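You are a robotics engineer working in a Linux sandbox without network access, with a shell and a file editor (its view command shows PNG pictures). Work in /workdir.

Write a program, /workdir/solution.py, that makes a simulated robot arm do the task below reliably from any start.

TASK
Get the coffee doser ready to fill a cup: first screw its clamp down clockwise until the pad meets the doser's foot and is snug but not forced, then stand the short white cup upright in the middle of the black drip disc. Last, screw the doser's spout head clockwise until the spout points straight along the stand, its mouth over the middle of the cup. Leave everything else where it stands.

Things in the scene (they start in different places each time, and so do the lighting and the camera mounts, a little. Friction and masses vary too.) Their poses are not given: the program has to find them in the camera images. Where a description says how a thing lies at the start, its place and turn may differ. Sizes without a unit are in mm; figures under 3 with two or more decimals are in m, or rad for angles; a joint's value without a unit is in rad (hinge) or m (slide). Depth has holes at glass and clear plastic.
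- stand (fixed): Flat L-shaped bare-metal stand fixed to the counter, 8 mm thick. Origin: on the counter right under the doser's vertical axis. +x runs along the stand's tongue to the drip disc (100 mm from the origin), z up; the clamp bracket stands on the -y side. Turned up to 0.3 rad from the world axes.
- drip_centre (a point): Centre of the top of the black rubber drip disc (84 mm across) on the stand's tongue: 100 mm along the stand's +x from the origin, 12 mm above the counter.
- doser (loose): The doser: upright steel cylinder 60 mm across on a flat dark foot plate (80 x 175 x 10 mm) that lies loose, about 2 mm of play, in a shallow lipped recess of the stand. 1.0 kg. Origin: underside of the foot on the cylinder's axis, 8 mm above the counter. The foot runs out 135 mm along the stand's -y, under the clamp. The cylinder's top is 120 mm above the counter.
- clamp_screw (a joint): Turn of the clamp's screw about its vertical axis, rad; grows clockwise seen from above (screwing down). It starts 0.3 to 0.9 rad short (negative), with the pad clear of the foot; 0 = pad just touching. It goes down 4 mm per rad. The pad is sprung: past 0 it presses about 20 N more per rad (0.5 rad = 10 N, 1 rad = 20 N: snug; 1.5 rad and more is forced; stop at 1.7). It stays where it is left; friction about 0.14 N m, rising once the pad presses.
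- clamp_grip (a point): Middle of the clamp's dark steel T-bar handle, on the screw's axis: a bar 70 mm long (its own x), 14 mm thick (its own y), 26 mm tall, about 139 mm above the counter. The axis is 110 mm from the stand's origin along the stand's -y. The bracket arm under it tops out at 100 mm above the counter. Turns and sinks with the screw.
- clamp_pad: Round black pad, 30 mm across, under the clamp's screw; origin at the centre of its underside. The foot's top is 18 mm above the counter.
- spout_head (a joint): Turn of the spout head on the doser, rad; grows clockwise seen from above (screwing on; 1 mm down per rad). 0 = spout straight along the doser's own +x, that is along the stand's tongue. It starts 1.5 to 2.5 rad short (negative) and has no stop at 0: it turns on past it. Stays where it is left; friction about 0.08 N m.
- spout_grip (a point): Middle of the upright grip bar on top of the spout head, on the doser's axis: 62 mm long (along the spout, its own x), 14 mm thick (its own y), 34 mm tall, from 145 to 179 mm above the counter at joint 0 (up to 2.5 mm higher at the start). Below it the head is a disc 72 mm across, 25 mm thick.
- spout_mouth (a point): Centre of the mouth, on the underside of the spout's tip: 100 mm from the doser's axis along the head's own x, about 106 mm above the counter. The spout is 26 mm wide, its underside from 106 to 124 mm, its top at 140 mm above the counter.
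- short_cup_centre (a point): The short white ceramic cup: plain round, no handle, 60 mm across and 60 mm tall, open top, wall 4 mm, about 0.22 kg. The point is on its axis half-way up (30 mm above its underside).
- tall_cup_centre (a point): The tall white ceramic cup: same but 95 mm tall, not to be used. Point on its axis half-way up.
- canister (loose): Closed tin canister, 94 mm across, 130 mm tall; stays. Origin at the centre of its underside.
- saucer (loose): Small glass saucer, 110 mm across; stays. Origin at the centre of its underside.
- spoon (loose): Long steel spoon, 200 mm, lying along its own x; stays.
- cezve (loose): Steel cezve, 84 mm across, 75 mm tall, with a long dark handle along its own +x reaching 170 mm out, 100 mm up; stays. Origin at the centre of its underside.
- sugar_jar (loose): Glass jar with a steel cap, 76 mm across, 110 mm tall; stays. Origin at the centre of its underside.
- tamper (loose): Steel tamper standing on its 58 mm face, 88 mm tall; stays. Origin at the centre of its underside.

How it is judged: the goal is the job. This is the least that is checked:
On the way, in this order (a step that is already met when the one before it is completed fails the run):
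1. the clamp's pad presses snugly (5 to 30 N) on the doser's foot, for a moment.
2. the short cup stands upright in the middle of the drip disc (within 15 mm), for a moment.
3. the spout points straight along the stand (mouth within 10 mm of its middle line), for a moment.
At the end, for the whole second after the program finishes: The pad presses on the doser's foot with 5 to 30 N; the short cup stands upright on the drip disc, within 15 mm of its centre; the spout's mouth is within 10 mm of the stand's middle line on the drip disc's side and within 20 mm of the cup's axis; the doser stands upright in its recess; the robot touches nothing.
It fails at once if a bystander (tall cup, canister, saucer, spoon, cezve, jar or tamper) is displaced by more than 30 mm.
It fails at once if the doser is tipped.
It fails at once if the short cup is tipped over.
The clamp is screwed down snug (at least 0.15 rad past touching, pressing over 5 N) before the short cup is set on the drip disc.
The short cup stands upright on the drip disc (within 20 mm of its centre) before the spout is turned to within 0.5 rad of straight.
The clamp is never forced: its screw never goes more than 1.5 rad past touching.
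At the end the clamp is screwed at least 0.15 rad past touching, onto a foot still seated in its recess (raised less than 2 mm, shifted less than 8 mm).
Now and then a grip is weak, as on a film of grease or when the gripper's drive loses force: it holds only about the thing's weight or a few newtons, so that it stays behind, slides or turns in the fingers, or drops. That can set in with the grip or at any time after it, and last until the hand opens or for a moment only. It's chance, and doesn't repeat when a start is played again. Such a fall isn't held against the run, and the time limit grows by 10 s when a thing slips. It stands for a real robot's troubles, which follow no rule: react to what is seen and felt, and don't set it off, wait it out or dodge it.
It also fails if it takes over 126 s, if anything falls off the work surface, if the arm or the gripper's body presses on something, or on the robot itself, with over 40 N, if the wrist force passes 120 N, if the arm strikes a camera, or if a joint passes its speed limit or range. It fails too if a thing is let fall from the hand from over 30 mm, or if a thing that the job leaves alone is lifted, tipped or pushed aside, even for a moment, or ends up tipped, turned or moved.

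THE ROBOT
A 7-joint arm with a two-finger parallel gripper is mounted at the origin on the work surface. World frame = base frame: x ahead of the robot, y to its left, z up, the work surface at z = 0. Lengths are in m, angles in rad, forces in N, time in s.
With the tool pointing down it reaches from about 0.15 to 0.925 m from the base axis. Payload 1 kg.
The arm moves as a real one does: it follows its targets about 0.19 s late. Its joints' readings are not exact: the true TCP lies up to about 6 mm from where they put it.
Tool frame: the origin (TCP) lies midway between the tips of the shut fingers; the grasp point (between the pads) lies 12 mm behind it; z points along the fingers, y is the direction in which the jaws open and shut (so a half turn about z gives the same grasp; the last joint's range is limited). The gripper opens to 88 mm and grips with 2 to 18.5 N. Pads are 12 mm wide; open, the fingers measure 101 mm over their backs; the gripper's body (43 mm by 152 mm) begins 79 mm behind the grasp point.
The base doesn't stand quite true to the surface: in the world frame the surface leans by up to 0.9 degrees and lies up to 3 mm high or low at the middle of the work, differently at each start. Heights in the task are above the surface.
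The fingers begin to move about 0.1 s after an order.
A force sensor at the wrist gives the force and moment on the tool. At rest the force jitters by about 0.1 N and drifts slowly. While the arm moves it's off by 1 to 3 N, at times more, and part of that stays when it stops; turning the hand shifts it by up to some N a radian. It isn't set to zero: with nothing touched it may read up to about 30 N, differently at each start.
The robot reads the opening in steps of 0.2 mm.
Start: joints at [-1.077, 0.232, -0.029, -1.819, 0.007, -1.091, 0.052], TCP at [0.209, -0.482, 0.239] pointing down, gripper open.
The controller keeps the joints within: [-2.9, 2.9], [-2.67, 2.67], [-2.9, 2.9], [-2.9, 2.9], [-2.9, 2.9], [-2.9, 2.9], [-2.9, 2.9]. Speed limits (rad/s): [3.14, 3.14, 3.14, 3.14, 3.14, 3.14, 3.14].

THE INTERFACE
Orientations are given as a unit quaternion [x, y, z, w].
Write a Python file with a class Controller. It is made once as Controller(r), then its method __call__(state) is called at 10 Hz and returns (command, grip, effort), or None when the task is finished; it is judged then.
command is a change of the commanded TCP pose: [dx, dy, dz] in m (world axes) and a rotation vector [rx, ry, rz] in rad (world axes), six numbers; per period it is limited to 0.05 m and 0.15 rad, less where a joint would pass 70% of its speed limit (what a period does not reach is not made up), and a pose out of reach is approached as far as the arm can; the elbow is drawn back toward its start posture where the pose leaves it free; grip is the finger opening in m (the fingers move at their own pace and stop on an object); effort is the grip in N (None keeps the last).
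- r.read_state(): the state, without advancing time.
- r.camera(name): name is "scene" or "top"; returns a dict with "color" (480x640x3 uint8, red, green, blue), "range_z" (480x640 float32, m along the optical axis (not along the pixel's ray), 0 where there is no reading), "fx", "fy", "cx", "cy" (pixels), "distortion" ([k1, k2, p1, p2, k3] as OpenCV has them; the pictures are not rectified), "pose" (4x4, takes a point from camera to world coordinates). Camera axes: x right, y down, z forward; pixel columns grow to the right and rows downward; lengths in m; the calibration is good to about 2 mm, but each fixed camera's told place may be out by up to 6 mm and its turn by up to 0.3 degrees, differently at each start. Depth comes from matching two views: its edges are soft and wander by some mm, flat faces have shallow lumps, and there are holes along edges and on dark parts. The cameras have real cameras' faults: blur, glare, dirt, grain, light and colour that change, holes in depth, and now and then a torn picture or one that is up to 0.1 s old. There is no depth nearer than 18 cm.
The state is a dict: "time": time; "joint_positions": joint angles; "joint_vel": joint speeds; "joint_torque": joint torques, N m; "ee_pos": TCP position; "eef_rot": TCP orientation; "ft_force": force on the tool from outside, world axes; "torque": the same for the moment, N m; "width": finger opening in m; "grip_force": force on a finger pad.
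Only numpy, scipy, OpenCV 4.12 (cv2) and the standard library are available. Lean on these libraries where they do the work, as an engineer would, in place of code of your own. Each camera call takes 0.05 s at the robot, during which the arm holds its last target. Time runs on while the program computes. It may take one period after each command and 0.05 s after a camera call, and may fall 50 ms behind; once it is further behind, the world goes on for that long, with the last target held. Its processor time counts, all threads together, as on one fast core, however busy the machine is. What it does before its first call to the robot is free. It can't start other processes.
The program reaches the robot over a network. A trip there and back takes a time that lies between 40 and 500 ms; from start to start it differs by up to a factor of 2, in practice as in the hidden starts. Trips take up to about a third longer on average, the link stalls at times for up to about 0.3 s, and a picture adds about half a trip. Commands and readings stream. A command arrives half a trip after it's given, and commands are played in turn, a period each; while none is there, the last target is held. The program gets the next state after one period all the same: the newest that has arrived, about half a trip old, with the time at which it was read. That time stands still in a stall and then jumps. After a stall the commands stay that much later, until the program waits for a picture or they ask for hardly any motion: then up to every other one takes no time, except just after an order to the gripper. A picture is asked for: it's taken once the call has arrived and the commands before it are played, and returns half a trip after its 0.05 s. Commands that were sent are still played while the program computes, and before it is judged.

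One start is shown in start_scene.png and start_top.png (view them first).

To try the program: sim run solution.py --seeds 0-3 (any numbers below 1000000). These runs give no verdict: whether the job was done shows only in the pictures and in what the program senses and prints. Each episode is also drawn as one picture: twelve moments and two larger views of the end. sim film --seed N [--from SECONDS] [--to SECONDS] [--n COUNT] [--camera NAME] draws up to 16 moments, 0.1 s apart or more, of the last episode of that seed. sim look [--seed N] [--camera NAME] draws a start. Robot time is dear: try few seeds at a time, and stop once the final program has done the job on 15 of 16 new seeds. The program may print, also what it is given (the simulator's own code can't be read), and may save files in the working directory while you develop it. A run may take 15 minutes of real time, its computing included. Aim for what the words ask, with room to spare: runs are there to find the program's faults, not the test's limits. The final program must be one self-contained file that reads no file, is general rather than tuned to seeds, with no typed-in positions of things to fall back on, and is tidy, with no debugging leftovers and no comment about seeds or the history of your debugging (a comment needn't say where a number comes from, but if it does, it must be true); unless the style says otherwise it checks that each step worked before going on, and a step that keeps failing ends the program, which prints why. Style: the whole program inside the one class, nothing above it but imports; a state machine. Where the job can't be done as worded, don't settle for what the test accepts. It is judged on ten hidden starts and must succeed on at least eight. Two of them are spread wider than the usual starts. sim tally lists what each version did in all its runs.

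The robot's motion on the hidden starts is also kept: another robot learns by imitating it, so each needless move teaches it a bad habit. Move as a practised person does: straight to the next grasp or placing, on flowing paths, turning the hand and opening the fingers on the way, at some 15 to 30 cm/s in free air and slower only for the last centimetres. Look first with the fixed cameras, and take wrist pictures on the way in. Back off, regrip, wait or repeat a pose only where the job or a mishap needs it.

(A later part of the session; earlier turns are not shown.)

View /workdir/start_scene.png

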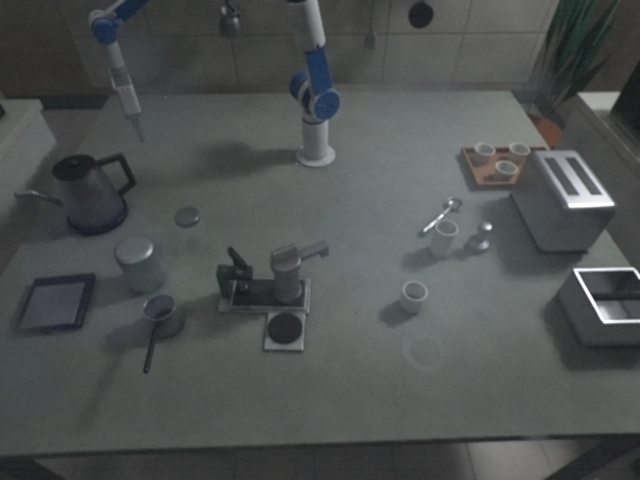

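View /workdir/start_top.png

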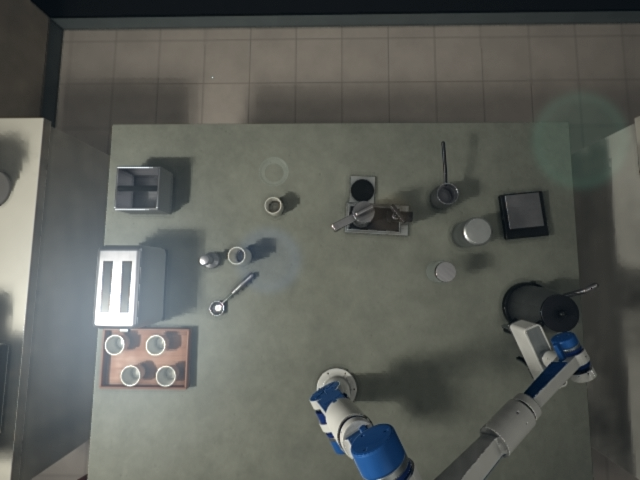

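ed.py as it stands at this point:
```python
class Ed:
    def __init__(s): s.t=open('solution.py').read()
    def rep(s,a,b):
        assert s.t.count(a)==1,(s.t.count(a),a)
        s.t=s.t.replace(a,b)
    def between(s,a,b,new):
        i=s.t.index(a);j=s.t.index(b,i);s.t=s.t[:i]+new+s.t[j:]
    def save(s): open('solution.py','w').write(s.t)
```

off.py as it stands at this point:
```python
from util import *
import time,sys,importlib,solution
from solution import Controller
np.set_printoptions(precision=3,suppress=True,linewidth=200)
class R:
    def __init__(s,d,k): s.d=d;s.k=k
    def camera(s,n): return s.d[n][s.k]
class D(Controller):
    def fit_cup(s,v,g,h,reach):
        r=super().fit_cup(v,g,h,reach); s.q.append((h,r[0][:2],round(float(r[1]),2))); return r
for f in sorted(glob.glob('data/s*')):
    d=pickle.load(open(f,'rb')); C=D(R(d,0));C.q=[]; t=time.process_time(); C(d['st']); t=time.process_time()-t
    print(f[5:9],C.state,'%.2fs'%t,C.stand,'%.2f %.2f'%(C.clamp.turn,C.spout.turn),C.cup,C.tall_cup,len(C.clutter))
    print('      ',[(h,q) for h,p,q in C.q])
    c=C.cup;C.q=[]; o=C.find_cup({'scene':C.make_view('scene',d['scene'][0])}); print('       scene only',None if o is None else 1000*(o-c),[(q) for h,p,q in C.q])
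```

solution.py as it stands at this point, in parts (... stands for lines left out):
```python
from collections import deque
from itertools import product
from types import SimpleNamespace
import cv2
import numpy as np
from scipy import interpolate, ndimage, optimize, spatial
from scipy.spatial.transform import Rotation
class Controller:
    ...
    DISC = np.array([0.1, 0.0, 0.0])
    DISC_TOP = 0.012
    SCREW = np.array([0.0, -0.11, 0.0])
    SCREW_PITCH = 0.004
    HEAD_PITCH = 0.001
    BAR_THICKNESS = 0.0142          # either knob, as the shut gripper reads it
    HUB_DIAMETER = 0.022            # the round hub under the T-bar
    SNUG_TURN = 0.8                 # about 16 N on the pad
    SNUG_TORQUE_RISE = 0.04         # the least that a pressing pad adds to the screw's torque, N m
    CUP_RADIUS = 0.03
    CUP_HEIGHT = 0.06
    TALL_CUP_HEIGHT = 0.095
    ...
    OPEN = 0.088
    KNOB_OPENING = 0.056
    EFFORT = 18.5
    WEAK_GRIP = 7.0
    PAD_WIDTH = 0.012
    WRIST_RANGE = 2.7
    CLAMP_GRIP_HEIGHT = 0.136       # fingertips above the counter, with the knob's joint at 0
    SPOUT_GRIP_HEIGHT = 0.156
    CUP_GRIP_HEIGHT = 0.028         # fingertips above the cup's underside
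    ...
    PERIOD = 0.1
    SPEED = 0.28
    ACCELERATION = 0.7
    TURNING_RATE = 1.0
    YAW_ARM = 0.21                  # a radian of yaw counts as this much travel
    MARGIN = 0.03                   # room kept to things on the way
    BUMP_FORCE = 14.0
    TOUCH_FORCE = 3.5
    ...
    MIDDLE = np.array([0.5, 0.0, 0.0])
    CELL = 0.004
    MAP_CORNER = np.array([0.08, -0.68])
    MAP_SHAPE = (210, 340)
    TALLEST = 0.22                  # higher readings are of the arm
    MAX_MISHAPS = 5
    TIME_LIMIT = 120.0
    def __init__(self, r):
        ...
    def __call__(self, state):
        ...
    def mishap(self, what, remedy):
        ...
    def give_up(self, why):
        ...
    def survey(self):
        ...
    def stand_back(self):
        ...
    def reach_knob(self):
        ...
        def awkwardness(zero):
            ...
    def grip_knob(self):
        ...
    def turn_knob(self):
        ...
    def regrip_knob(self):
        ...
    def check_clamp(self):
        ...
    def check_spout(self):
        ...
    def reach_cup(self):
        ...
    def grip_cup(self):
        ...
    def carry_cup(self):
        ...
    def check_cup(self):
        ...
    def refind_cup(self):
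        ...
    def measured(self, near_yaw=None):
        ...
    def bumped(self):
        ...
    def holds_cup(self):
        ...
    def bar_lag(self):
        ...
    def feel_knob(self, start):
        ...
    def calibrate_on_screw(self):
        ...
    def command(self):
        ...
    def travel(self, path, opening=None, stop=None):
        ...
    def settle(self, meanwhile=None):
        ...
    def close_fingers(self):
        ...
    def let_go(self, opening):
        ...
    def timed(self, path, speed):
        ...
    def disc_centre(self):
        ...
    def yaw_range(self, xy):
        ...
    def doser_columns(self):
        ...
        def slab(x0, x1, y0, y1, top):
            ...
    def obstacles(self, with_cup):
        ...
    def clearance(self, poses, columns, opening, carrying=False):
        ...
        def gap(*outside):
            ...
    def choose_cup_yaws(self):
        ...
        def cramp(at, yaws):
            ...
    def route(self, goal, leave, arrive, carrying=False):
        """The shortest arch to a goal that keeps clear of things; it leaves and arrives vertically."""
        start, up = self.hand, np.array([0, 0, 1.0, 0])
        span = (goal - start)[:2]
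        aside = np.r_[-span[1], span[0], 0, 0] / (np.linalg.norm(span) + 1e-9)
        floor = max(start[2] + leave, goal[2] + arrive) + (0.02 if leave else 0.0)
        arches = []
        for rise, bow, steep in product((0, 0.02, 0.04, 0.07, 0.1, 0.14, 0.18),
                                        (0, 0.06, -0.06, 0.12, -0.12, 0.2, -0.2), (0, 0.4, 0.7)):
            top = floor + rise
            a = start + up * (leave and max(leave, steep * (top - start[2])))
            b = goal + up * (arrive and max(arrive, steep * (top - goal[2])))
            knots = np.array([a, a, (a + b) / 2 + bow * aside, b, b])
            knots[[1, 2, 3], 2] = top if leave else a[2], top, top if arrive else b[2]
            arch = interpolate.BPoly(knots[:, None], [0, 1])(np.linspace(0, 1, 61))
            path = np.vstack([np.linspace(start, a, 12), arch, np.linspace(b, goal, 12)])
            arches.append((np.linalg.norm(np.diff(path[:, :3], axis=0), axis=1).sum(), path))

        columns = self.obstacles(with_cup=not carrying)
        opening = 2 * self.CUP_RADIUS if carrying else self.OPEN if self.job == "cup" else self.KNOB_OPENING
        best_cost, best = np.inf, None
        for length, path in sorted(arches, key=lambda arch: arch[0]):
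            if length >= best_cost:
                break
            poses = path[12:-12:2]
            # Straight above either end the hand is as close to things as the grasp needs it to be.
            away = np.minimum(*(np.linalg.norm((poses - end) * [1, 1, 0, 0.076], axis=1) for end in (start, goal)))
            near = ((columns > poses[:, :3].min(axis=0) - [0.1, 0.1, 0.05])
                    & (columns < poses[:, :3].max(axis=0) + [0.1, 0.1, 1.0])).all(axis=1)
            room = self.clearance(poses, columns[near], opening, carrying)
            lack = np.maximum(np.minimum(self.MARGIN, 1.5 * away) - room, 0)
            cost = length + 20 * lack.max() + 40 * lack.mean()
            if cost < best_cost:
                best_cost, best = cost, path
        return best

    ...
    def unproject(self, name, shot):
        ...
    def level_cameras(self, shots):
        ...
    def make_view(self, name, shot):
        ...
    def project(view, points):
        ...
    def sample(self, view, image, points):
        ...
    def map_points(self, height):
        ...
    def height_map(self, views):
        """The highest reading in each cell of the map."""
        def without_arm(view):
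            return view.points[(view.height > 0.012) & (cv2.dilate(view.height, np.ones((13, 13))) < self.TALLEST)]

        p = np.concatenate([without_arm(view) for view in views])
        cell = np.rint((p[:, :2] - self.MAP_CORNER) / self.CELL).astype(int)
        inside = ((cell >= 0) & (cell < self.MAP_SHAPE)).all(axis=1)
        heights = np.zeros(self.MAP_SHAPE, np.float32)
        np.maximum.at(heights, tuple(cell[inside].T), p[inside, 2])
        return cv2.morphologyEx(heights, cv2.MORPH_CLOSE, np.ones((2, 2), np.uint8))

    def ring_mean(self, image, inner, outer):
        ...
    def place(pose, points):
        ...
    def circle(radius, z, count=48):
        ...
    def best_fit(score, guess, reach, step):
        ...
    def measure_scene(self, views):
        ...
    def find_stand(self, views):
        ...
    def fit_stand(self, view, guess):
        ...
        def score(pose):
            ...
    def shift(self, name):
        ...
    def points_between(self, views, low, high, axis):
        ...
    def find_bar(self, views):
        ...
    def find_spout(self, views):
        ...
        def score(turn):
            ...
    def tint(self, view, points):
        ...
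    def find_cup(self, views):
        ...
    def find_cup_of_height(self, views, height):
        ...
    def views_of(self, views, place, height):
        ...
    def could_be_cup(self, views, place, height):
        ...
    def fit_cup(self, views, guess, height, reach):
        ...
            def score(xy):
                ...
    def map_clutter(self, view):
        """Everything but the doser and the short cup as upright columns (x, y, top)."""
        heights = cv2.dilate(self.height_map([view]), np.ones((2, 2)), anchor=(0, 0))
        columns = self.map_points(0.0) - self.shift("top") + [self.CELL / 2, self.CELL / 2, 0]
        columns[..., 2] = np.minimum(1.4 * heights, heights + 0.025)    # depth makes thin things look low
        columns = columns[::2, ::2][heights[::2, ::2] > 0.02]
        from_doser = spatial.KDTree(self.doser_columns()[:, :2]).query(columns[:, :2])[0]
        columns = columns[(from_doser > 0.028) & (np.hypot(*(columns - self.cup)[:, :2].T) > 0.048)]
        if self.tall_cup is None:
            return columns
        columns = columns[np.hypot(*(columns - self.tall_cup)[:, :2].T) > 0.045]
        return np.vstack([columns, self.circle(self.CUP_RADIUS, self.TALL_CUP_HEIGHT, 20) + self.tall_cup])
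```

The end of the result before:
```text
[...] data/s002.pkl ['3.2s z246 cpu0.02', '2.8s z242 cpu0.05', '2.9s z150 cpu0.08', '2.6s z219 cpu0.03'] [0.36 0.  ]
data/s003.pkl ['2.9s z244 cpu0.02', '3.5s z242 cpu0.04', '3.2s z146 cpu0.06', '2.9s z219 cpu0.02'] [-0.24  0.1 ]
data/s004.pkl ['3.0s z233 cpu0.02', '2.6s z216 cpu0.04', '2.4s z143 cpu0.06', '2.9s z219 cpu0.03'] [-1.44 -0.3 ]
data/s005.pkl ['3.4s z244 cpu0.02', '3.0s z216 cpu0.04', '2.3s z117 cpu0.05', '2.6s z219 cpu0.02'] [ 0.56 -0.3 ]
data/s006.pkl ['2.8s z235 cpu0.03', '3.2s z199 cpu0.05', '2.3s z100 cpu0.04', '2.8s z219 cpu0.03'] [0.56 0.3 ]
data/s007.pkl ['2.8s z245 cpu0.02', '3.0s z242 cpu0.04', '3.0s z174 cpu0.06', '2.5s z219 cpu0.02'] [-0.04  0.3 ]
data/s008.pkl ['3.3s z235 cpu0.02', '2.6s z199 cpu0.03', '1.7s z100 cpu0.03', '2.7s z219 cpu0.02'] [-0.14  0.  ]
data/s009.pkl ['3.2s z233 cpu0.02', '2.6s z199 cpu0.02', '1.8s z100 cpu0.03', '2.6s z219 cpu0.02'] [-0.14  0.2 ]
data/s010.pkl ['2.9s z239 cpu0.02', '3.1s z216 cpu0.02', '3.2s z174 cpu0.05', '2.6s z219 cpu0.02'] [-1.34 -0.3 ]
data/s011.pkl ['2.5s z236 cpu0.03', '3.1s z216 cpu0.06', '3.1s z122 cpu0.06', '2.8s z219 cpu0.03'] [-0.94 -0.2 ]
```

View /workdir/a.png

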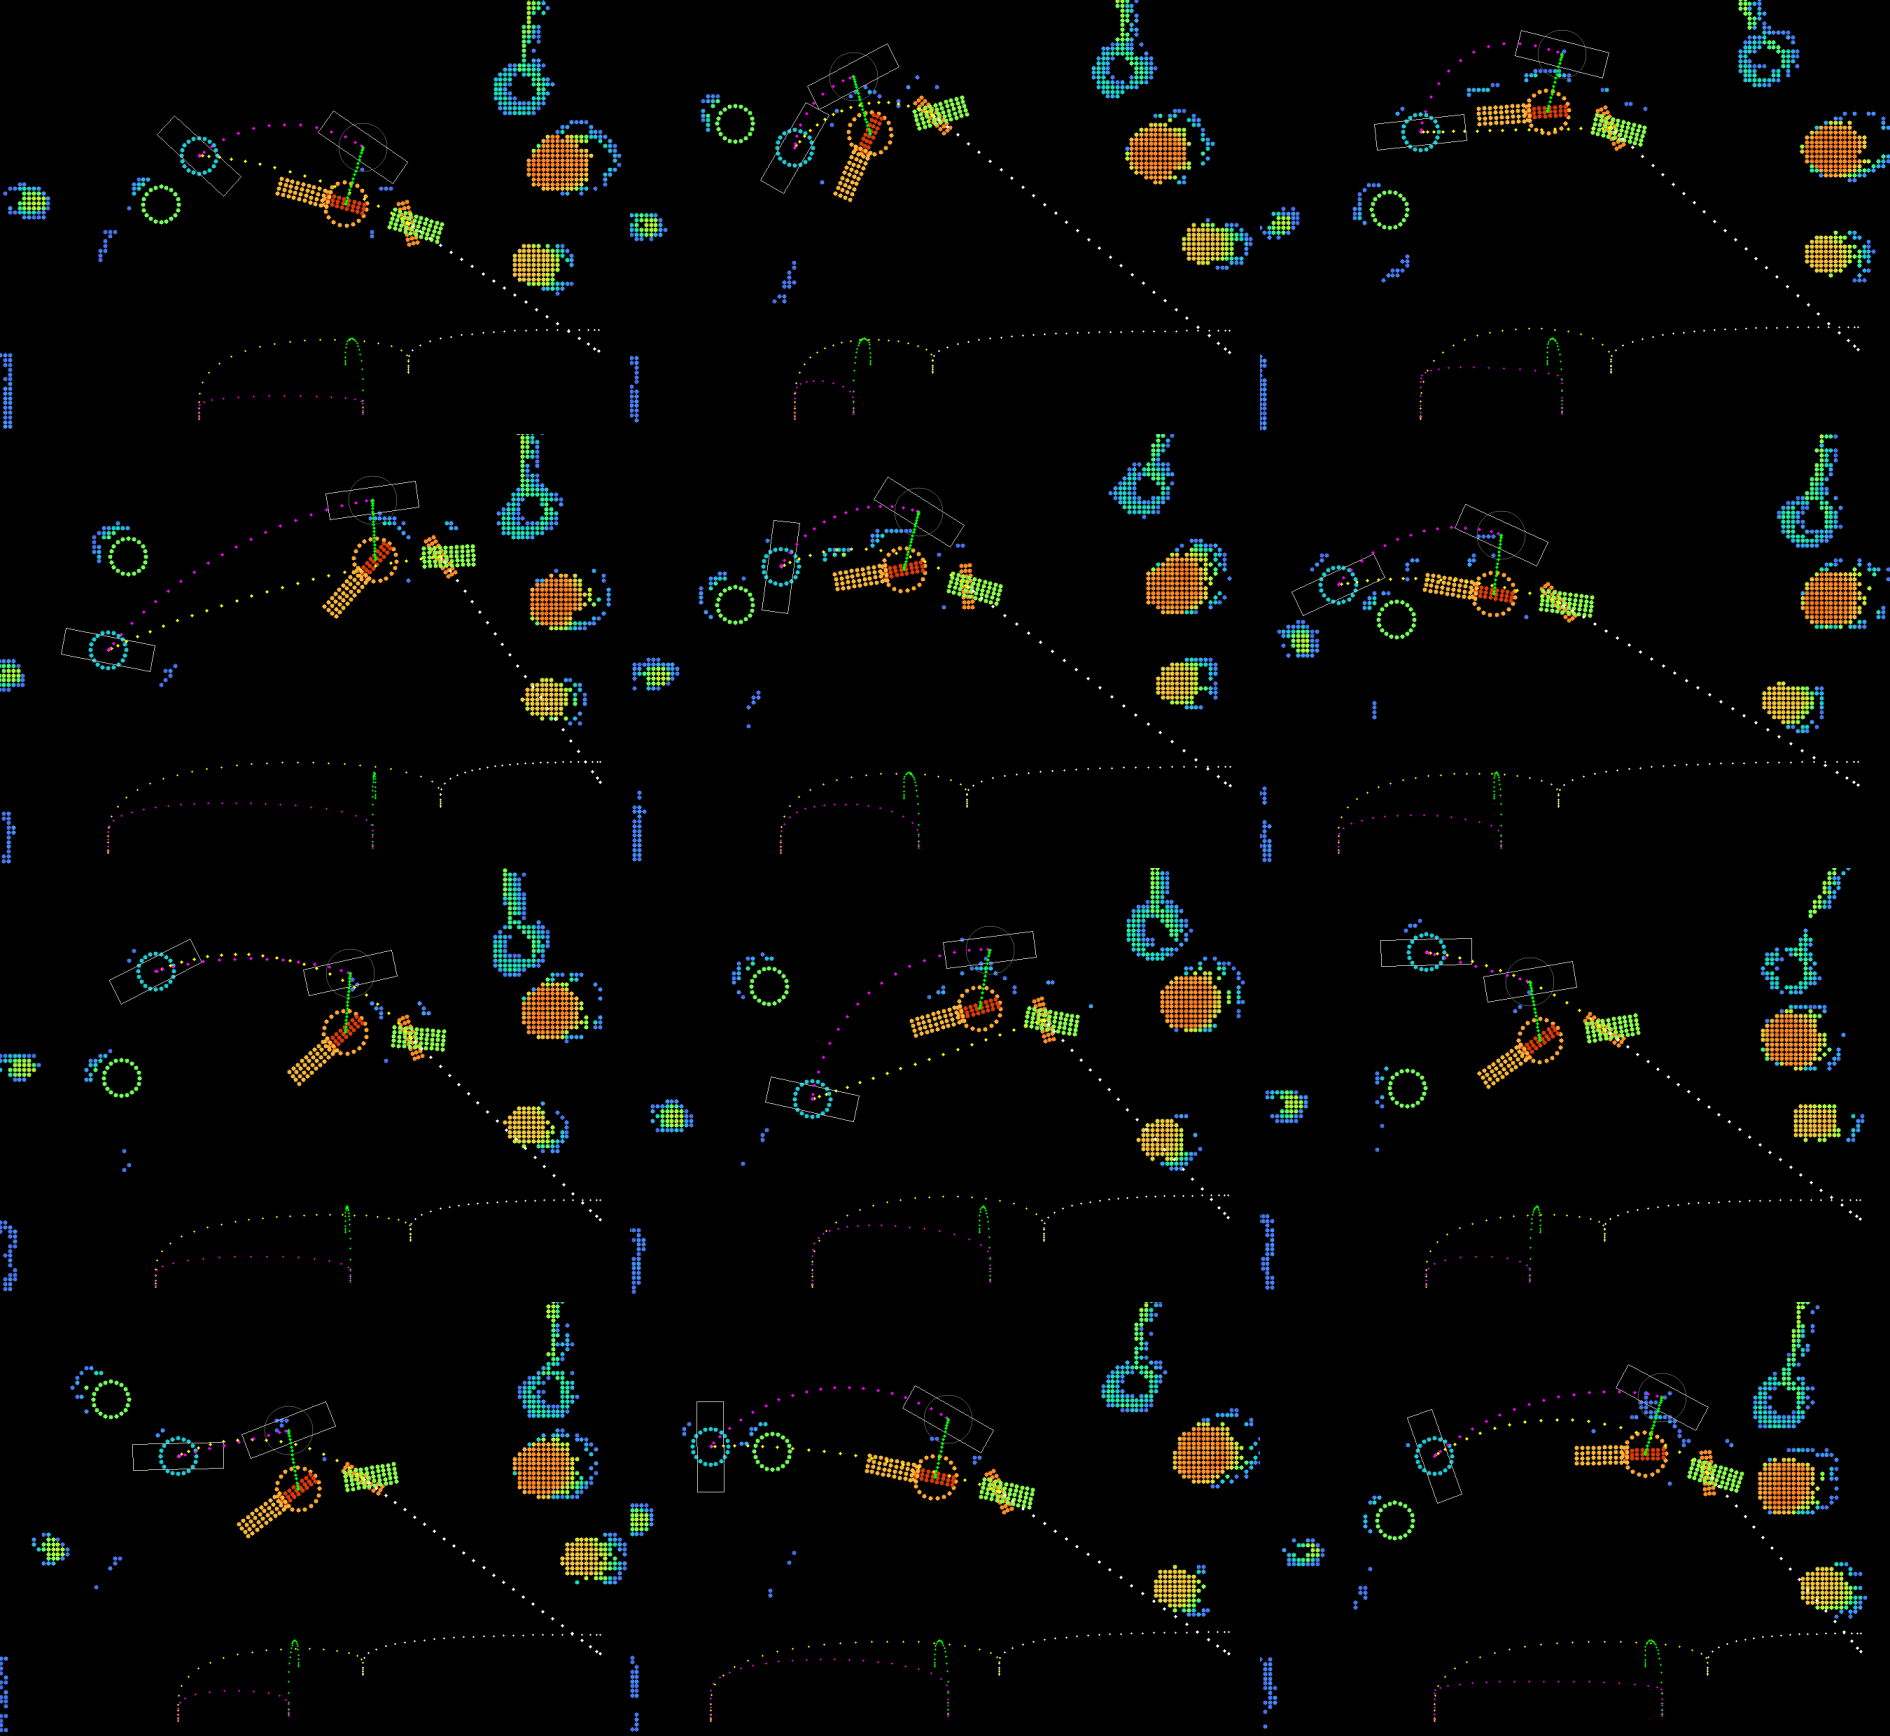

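```bash
cd /workdir; python3 - <<'E'
from ed import Ed
e=Ed()
e.between("        def without_arm","        cell = np.rint",'''        def solid(view):
            # Soft depth edges leave a false skirt about everything tall, the arm above all.
            skirt = view.height < 0.55 * cv2.dilate(view.height, np.ones((7, 7)))
            arm = cv2.dilate(view.height, np.ones((13, 13))) > self.TALLEST
            return view.points[(view.height > 0.012) & ~skirt & ~arm]

        p = np.concatenate([solid(view) for view in views])
''')
e.rep('''        columns = columns[(from_doser > 0.028) & (np.hypot(*(columns - self.cup)[:, :2].T) > 0.048)]
''','''        from_disc, from_cup = (np.hypot(*(columns - at)[:, :2].T) for at in (self.disc_centre(), self.cup))
        columns = columns[(from_doser > 0.04) & (from_disc > 0.06) & (from_cup > 0.05)]
''')
e.rep("self.tall_cup)[:, :2].T) > 0.045]","self.tall_cup)[:, :2].T) > 0.05]")
e.between("        start, up = self.hand","        columns = self.obstacles(with_cup=not",'''        start, up = self.hand.copy(), np.array([0, 0, 1.0, 0])
        span = (goal - start) * [1, 1, 0, 0]
        aside = np.r_[-span[1], span[0], 0, 0] / (np.linalg.norm(span) + 1e-9)
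        floor = max(start[2] + leave, goal[2] + arrive) + (0.02 if leave else 0.0)
        bezier = interpolate.BPoly(np.eye(5)[:, None], [0, 1])(np.linspace(0, 1, 61))
        straight = np.linspace(0, 1, 12)[:, None]
        detours = [0 * span] + [bow * aside + skew * span for bow in (0.06, -0.06, 0.12, -0.12, 0.2, -0.2, 0.3, -0.3)
                                for skew in ((-0.6, 0) if carrying else (0,))]
        arches = []
        for rise, detour, steep in product((0, 0.02, 0.04, 0.07, 0.1, 0.14, 0.18), detours, (0, 0.4, 0.7)):
            top = floor + rise
            a = start + up * (leave and max(leave, steep * (top - start[2])))
            b = goal + up * (arrive and max(arrive, steep * (top - goal[2])))
            knots = np.array([a, a, (a + b) / 2 + detour, b, b])
            knots[1:4, 2] = top if leave else a[2], top, top if arrive else b[2]
            path = np.vstack([start + straight * (a - start), bezier @ knots, b + straight * (goal - b)])
            # A full-height swing is no way to carry a cup: going round a thing is preferred to going over it.
            arches.append((np.linalg.norm(np.diff(path[:, :3], axis=0), axis=1).sum() + 2 * rise * carrying, path))

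''')
e.rep("A full-height swing is no way to carry a cup: going round a thing is preferred to going over it.","The cup is carried low: round things rather than over them.")
e.save()
E
python3 plan.py 0 20; python3 off.py | grep ^s0 | cut -c1-120
```

View /workdir/a.png

```text
data/s000.pkl ['2.6s z240 cpu0.01', '2.7s z216 cpu0.01', '2.2s z82 cpu0.01', '2.6s z219 cpu0.01'] [-0.44 -0.3 ]
data/s001.pkl ['3.5s z237 cpu0.01', '2.7s z216 cpu0.03', '1.7s z82 cpu0.02', '2.8s z219 cpu0.01'] [0.66 0.3 ]
data/s002.pkl ['3.2s z246 cpu0.01', '2.7s z218 cpu0.04', '2.4s z83 cpu0.07', '2.8s z219 cpu0.02'] [-0.44 -0.3 ]
data/s003.pkl ['2.9s z244 cpu0.01', '3.4s z242 cpu0.04', '3.4s z122 cpu0.09', '3.2s z219 cpu0.01'] [-0.44 -0.3 ]
data/s004.pkl ['3.0s z233 cpu0.01', '2.5s z216 cpu0.03', '2.4s z83 cpu0.04', '2.9s z219 cpu0.01'] [-0.64 -0.3 ]
data/s005.pkl ['3.4s z244 cpu0.01', '2.8s z216 cpu0.02', '2.2s z82 cpu0.02', '2.2s z219 cpu0.01'] [0.16 0.3 ]
data/s006.pkl ['2.8s z235 cpu0.01', '3.1s z199 cpu0.03', '2.3s z82 cpu0.02', '2.8s z219 cpu0.02'] [0.16 0.3 ]
data/s007.pkl ['2.8s z245 cpu0.01', '2.9s z242 cpu0.04', '2.9s z83 cpu0.05', '2.9s z219 cpu0.01'] [-0.44 -0.3 ]
data/s008.pkl ['3.3s z235 cpu0.01', '2.5s z199 cpu0.01', '1.7s z82 cpu0.01', '2.9s z219 cpu0.01'] [-0.34 -0.2 ]
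data/s009.pkl ['3.2s z233 cpu0.01', '2.5s z199 cpu0.01', '1.8s z82 cpu0.01', '2.9s z219 cpu0.01'] [-0.34 -0.2 ]
data/s010.pkl ['2.9s z239 cpu0.01', '3.1s z216 cpu0.02', '2.9s z83 cpu0.03', '2.6s z219 cpu0.01'] [-0.64 -0.3 ]
data/s011.pkl ['2.5s z236 cpu0.01', '3.1s z216 cpu0.04', '2.7s z82 cpu0.04', '2.8s z219 cpu0.02'] [-0.44 -0.3 ]
data/s012.pkl ['3.0s z240 cpu0.01', '3.3s z242 cpu0.04', '3.1s z82 cpu0.05', '2.7s z219 cpu0.02'] [-0.44 -0.3 ]
data/s013.pkl ['2.9s z239 cpu0.01', '3.0s z216 cpu0.03', '2.3s z82 cpu0.03', '2.2s z219 cpu0.01'] [0.46 0.3 ]
data/s014.pkl ['2.9s z238 cpu0.01', '3.3s z199 cpu0.02', '2.4s z82 cpu0.02', '2.5s z219 cpu0.01'] [0.26 0.3 ]
data/s015.pkl ['2.7s z247 cpu0.01', '3.2s z216 cpu0.03', '3.0s z170 cpu0.14', '2.6s z219 cpu0.01'] [-0.44 -0.3 ]
data/s016.pkl ['3.2s z235 cpu0.01', '2.8s z199 cpu0.02', '1.9s z82 cpu0.02', '2.3s z219 cpu0.01'] [0.36 0.3 ]
data/s017.pkl ['2.9s z245 cpu0.01', '3.1s z242 cpu0.02', '2.7s z82 cpu0.02', '3.3s z219 cpu0.01'] [-0.44 -0.3 ]
data/s018.pkl ['2.7s z245 cpu0.01', '3.1s z216 cpu0.03', '2.5s z82 cpu0.02', '3.2s z219 cpu0.01'] [-0.44 -0.3 ]
data/s019.pkl ['3.0s z245 cpu0.01', '2.4s z216 cpu0.02', '2.6s z83 cpu0.05', '2.6s z219 cpu0.01'] [-0.84 -0.3 ]
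s000 reach_knob 1.02s [ 0.457 -0.052 -0.299] -0.55 -1.60 [0.538 0.195 0.   ] [0.456 0.259 0.   ] 1322
s001 reach_knob 0.91s [0.575 0.126 0.286] -0.48 -2.45 [0.551 0.252 0.   ] [0.592 0.352 0.   ] 1262
s002 reach_knob 0.74s [ 0.612  0.046 -0.248] -0.72 -1.88 [0.578 0.259 0.   ] [0.447 0.311 0.   ] 1167
s003 reach_knob 0.73s [ 0.588 -0.101  0.046] -0.51 -2.38 [0.437 0.347 0.   ] [0.594 0.314 0.   ] 1244
s004 reach_knob 0.81s [ 0.572  0.069 -0.259] -0.34 -2.01 [0.577 0.276 0.   ] [0.513 0.352 0.   ] 1290
s005 reach_knob 0.81s [ 0.531  0.136 -0.127] -0.84 -1.53 [0.546 0.398 0.   ] [0.488 0.3   0.   ] 1272
s006 reach_knob 0.85s [ 0.524 -0.051 -0.083] -0.46 -2.38 [0.626 0.267 0.   ] [0.447 0.325 0.   ] 1271
s007 reach_knob 0.62s [ 0.564 -0.058 -0.176] -0.45 -2.04 [0.412 0.223 0.   ] [0.601 0.295 0.   ] 1269
s008 reach_knob 0.72s [0.51  0.059 0.167] -0.77 -2.02 [0.658 0.25  0.   ] [0.429 0.282 0.   ] 1245
s009 reach_knob 0.75s [0.485 0.028 0.164] -0.84 -2.05 [0.541 0.23  0.   ] [0.636 0.343 0.   ] 1281
s010 reach_knob 0.72s [ 0.505  0.016 -0.22 ] -0.66 -1.58 [0.557 0.394 0.   ] [0.549 0.29  0.   ] 1320
s011 reach_knob 0.75s [ 0.544 -0.118 -0.29 ] -0.38 -1.88 [0.541 0.236 0.   ] [0.432 0.302 0.   ] 1284
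s012 reach_knob 0.76s [ 0.61   0.002 -0.196] -0.39 -1.62 [0.499 0.414 0.   ] [0.407 0.284 0.   ] 1324
s013 reach_knob 0.75s [ 0.505  0.049 -0.147] -0.45 -1.51 [0.524 0.332 0.   ] [0.43  0.374 0.   ] 1309
s014 reach_knob 0.87s [ 0.495 -0.125  0.209] -0.63 -1.92 [0.667 0.257 0.   ] [0.519 0.33  0.   ] 1227
s015 reach_knob 0.79s [ 0.472 -0.021 -0.272] -0.66 -1.52 [0.481 0.392 0.   ] [0.506 0.305 0.   ] 1275
s016 reach_knob 0.73s [ 0.541  0.045 -0.095] -0.82 -1.66 [0.651 0.265 0.   ] [0.461 0.34  0.   ] 1233
s017 reach_knob 0.78s [ 0.61  -0.057 -0.08 ] -0.41 -2.50 [0.567 0.306 0.   ] [0.431 0.289 0.   ] 1253
s018 reach_knob 0.77s [ 0.491 -0.012 -0.261] -0.54 -2.38 [0.592 0.342 0.   ] [0.475 0.352 0.   ] 1251
s019 reach_knob 0.80s [ 0.51   0.055 -0.267] -0.61 -1.61 [0.522 0.226 0.   ] [0.493 0.348 0.   ] 1273
```

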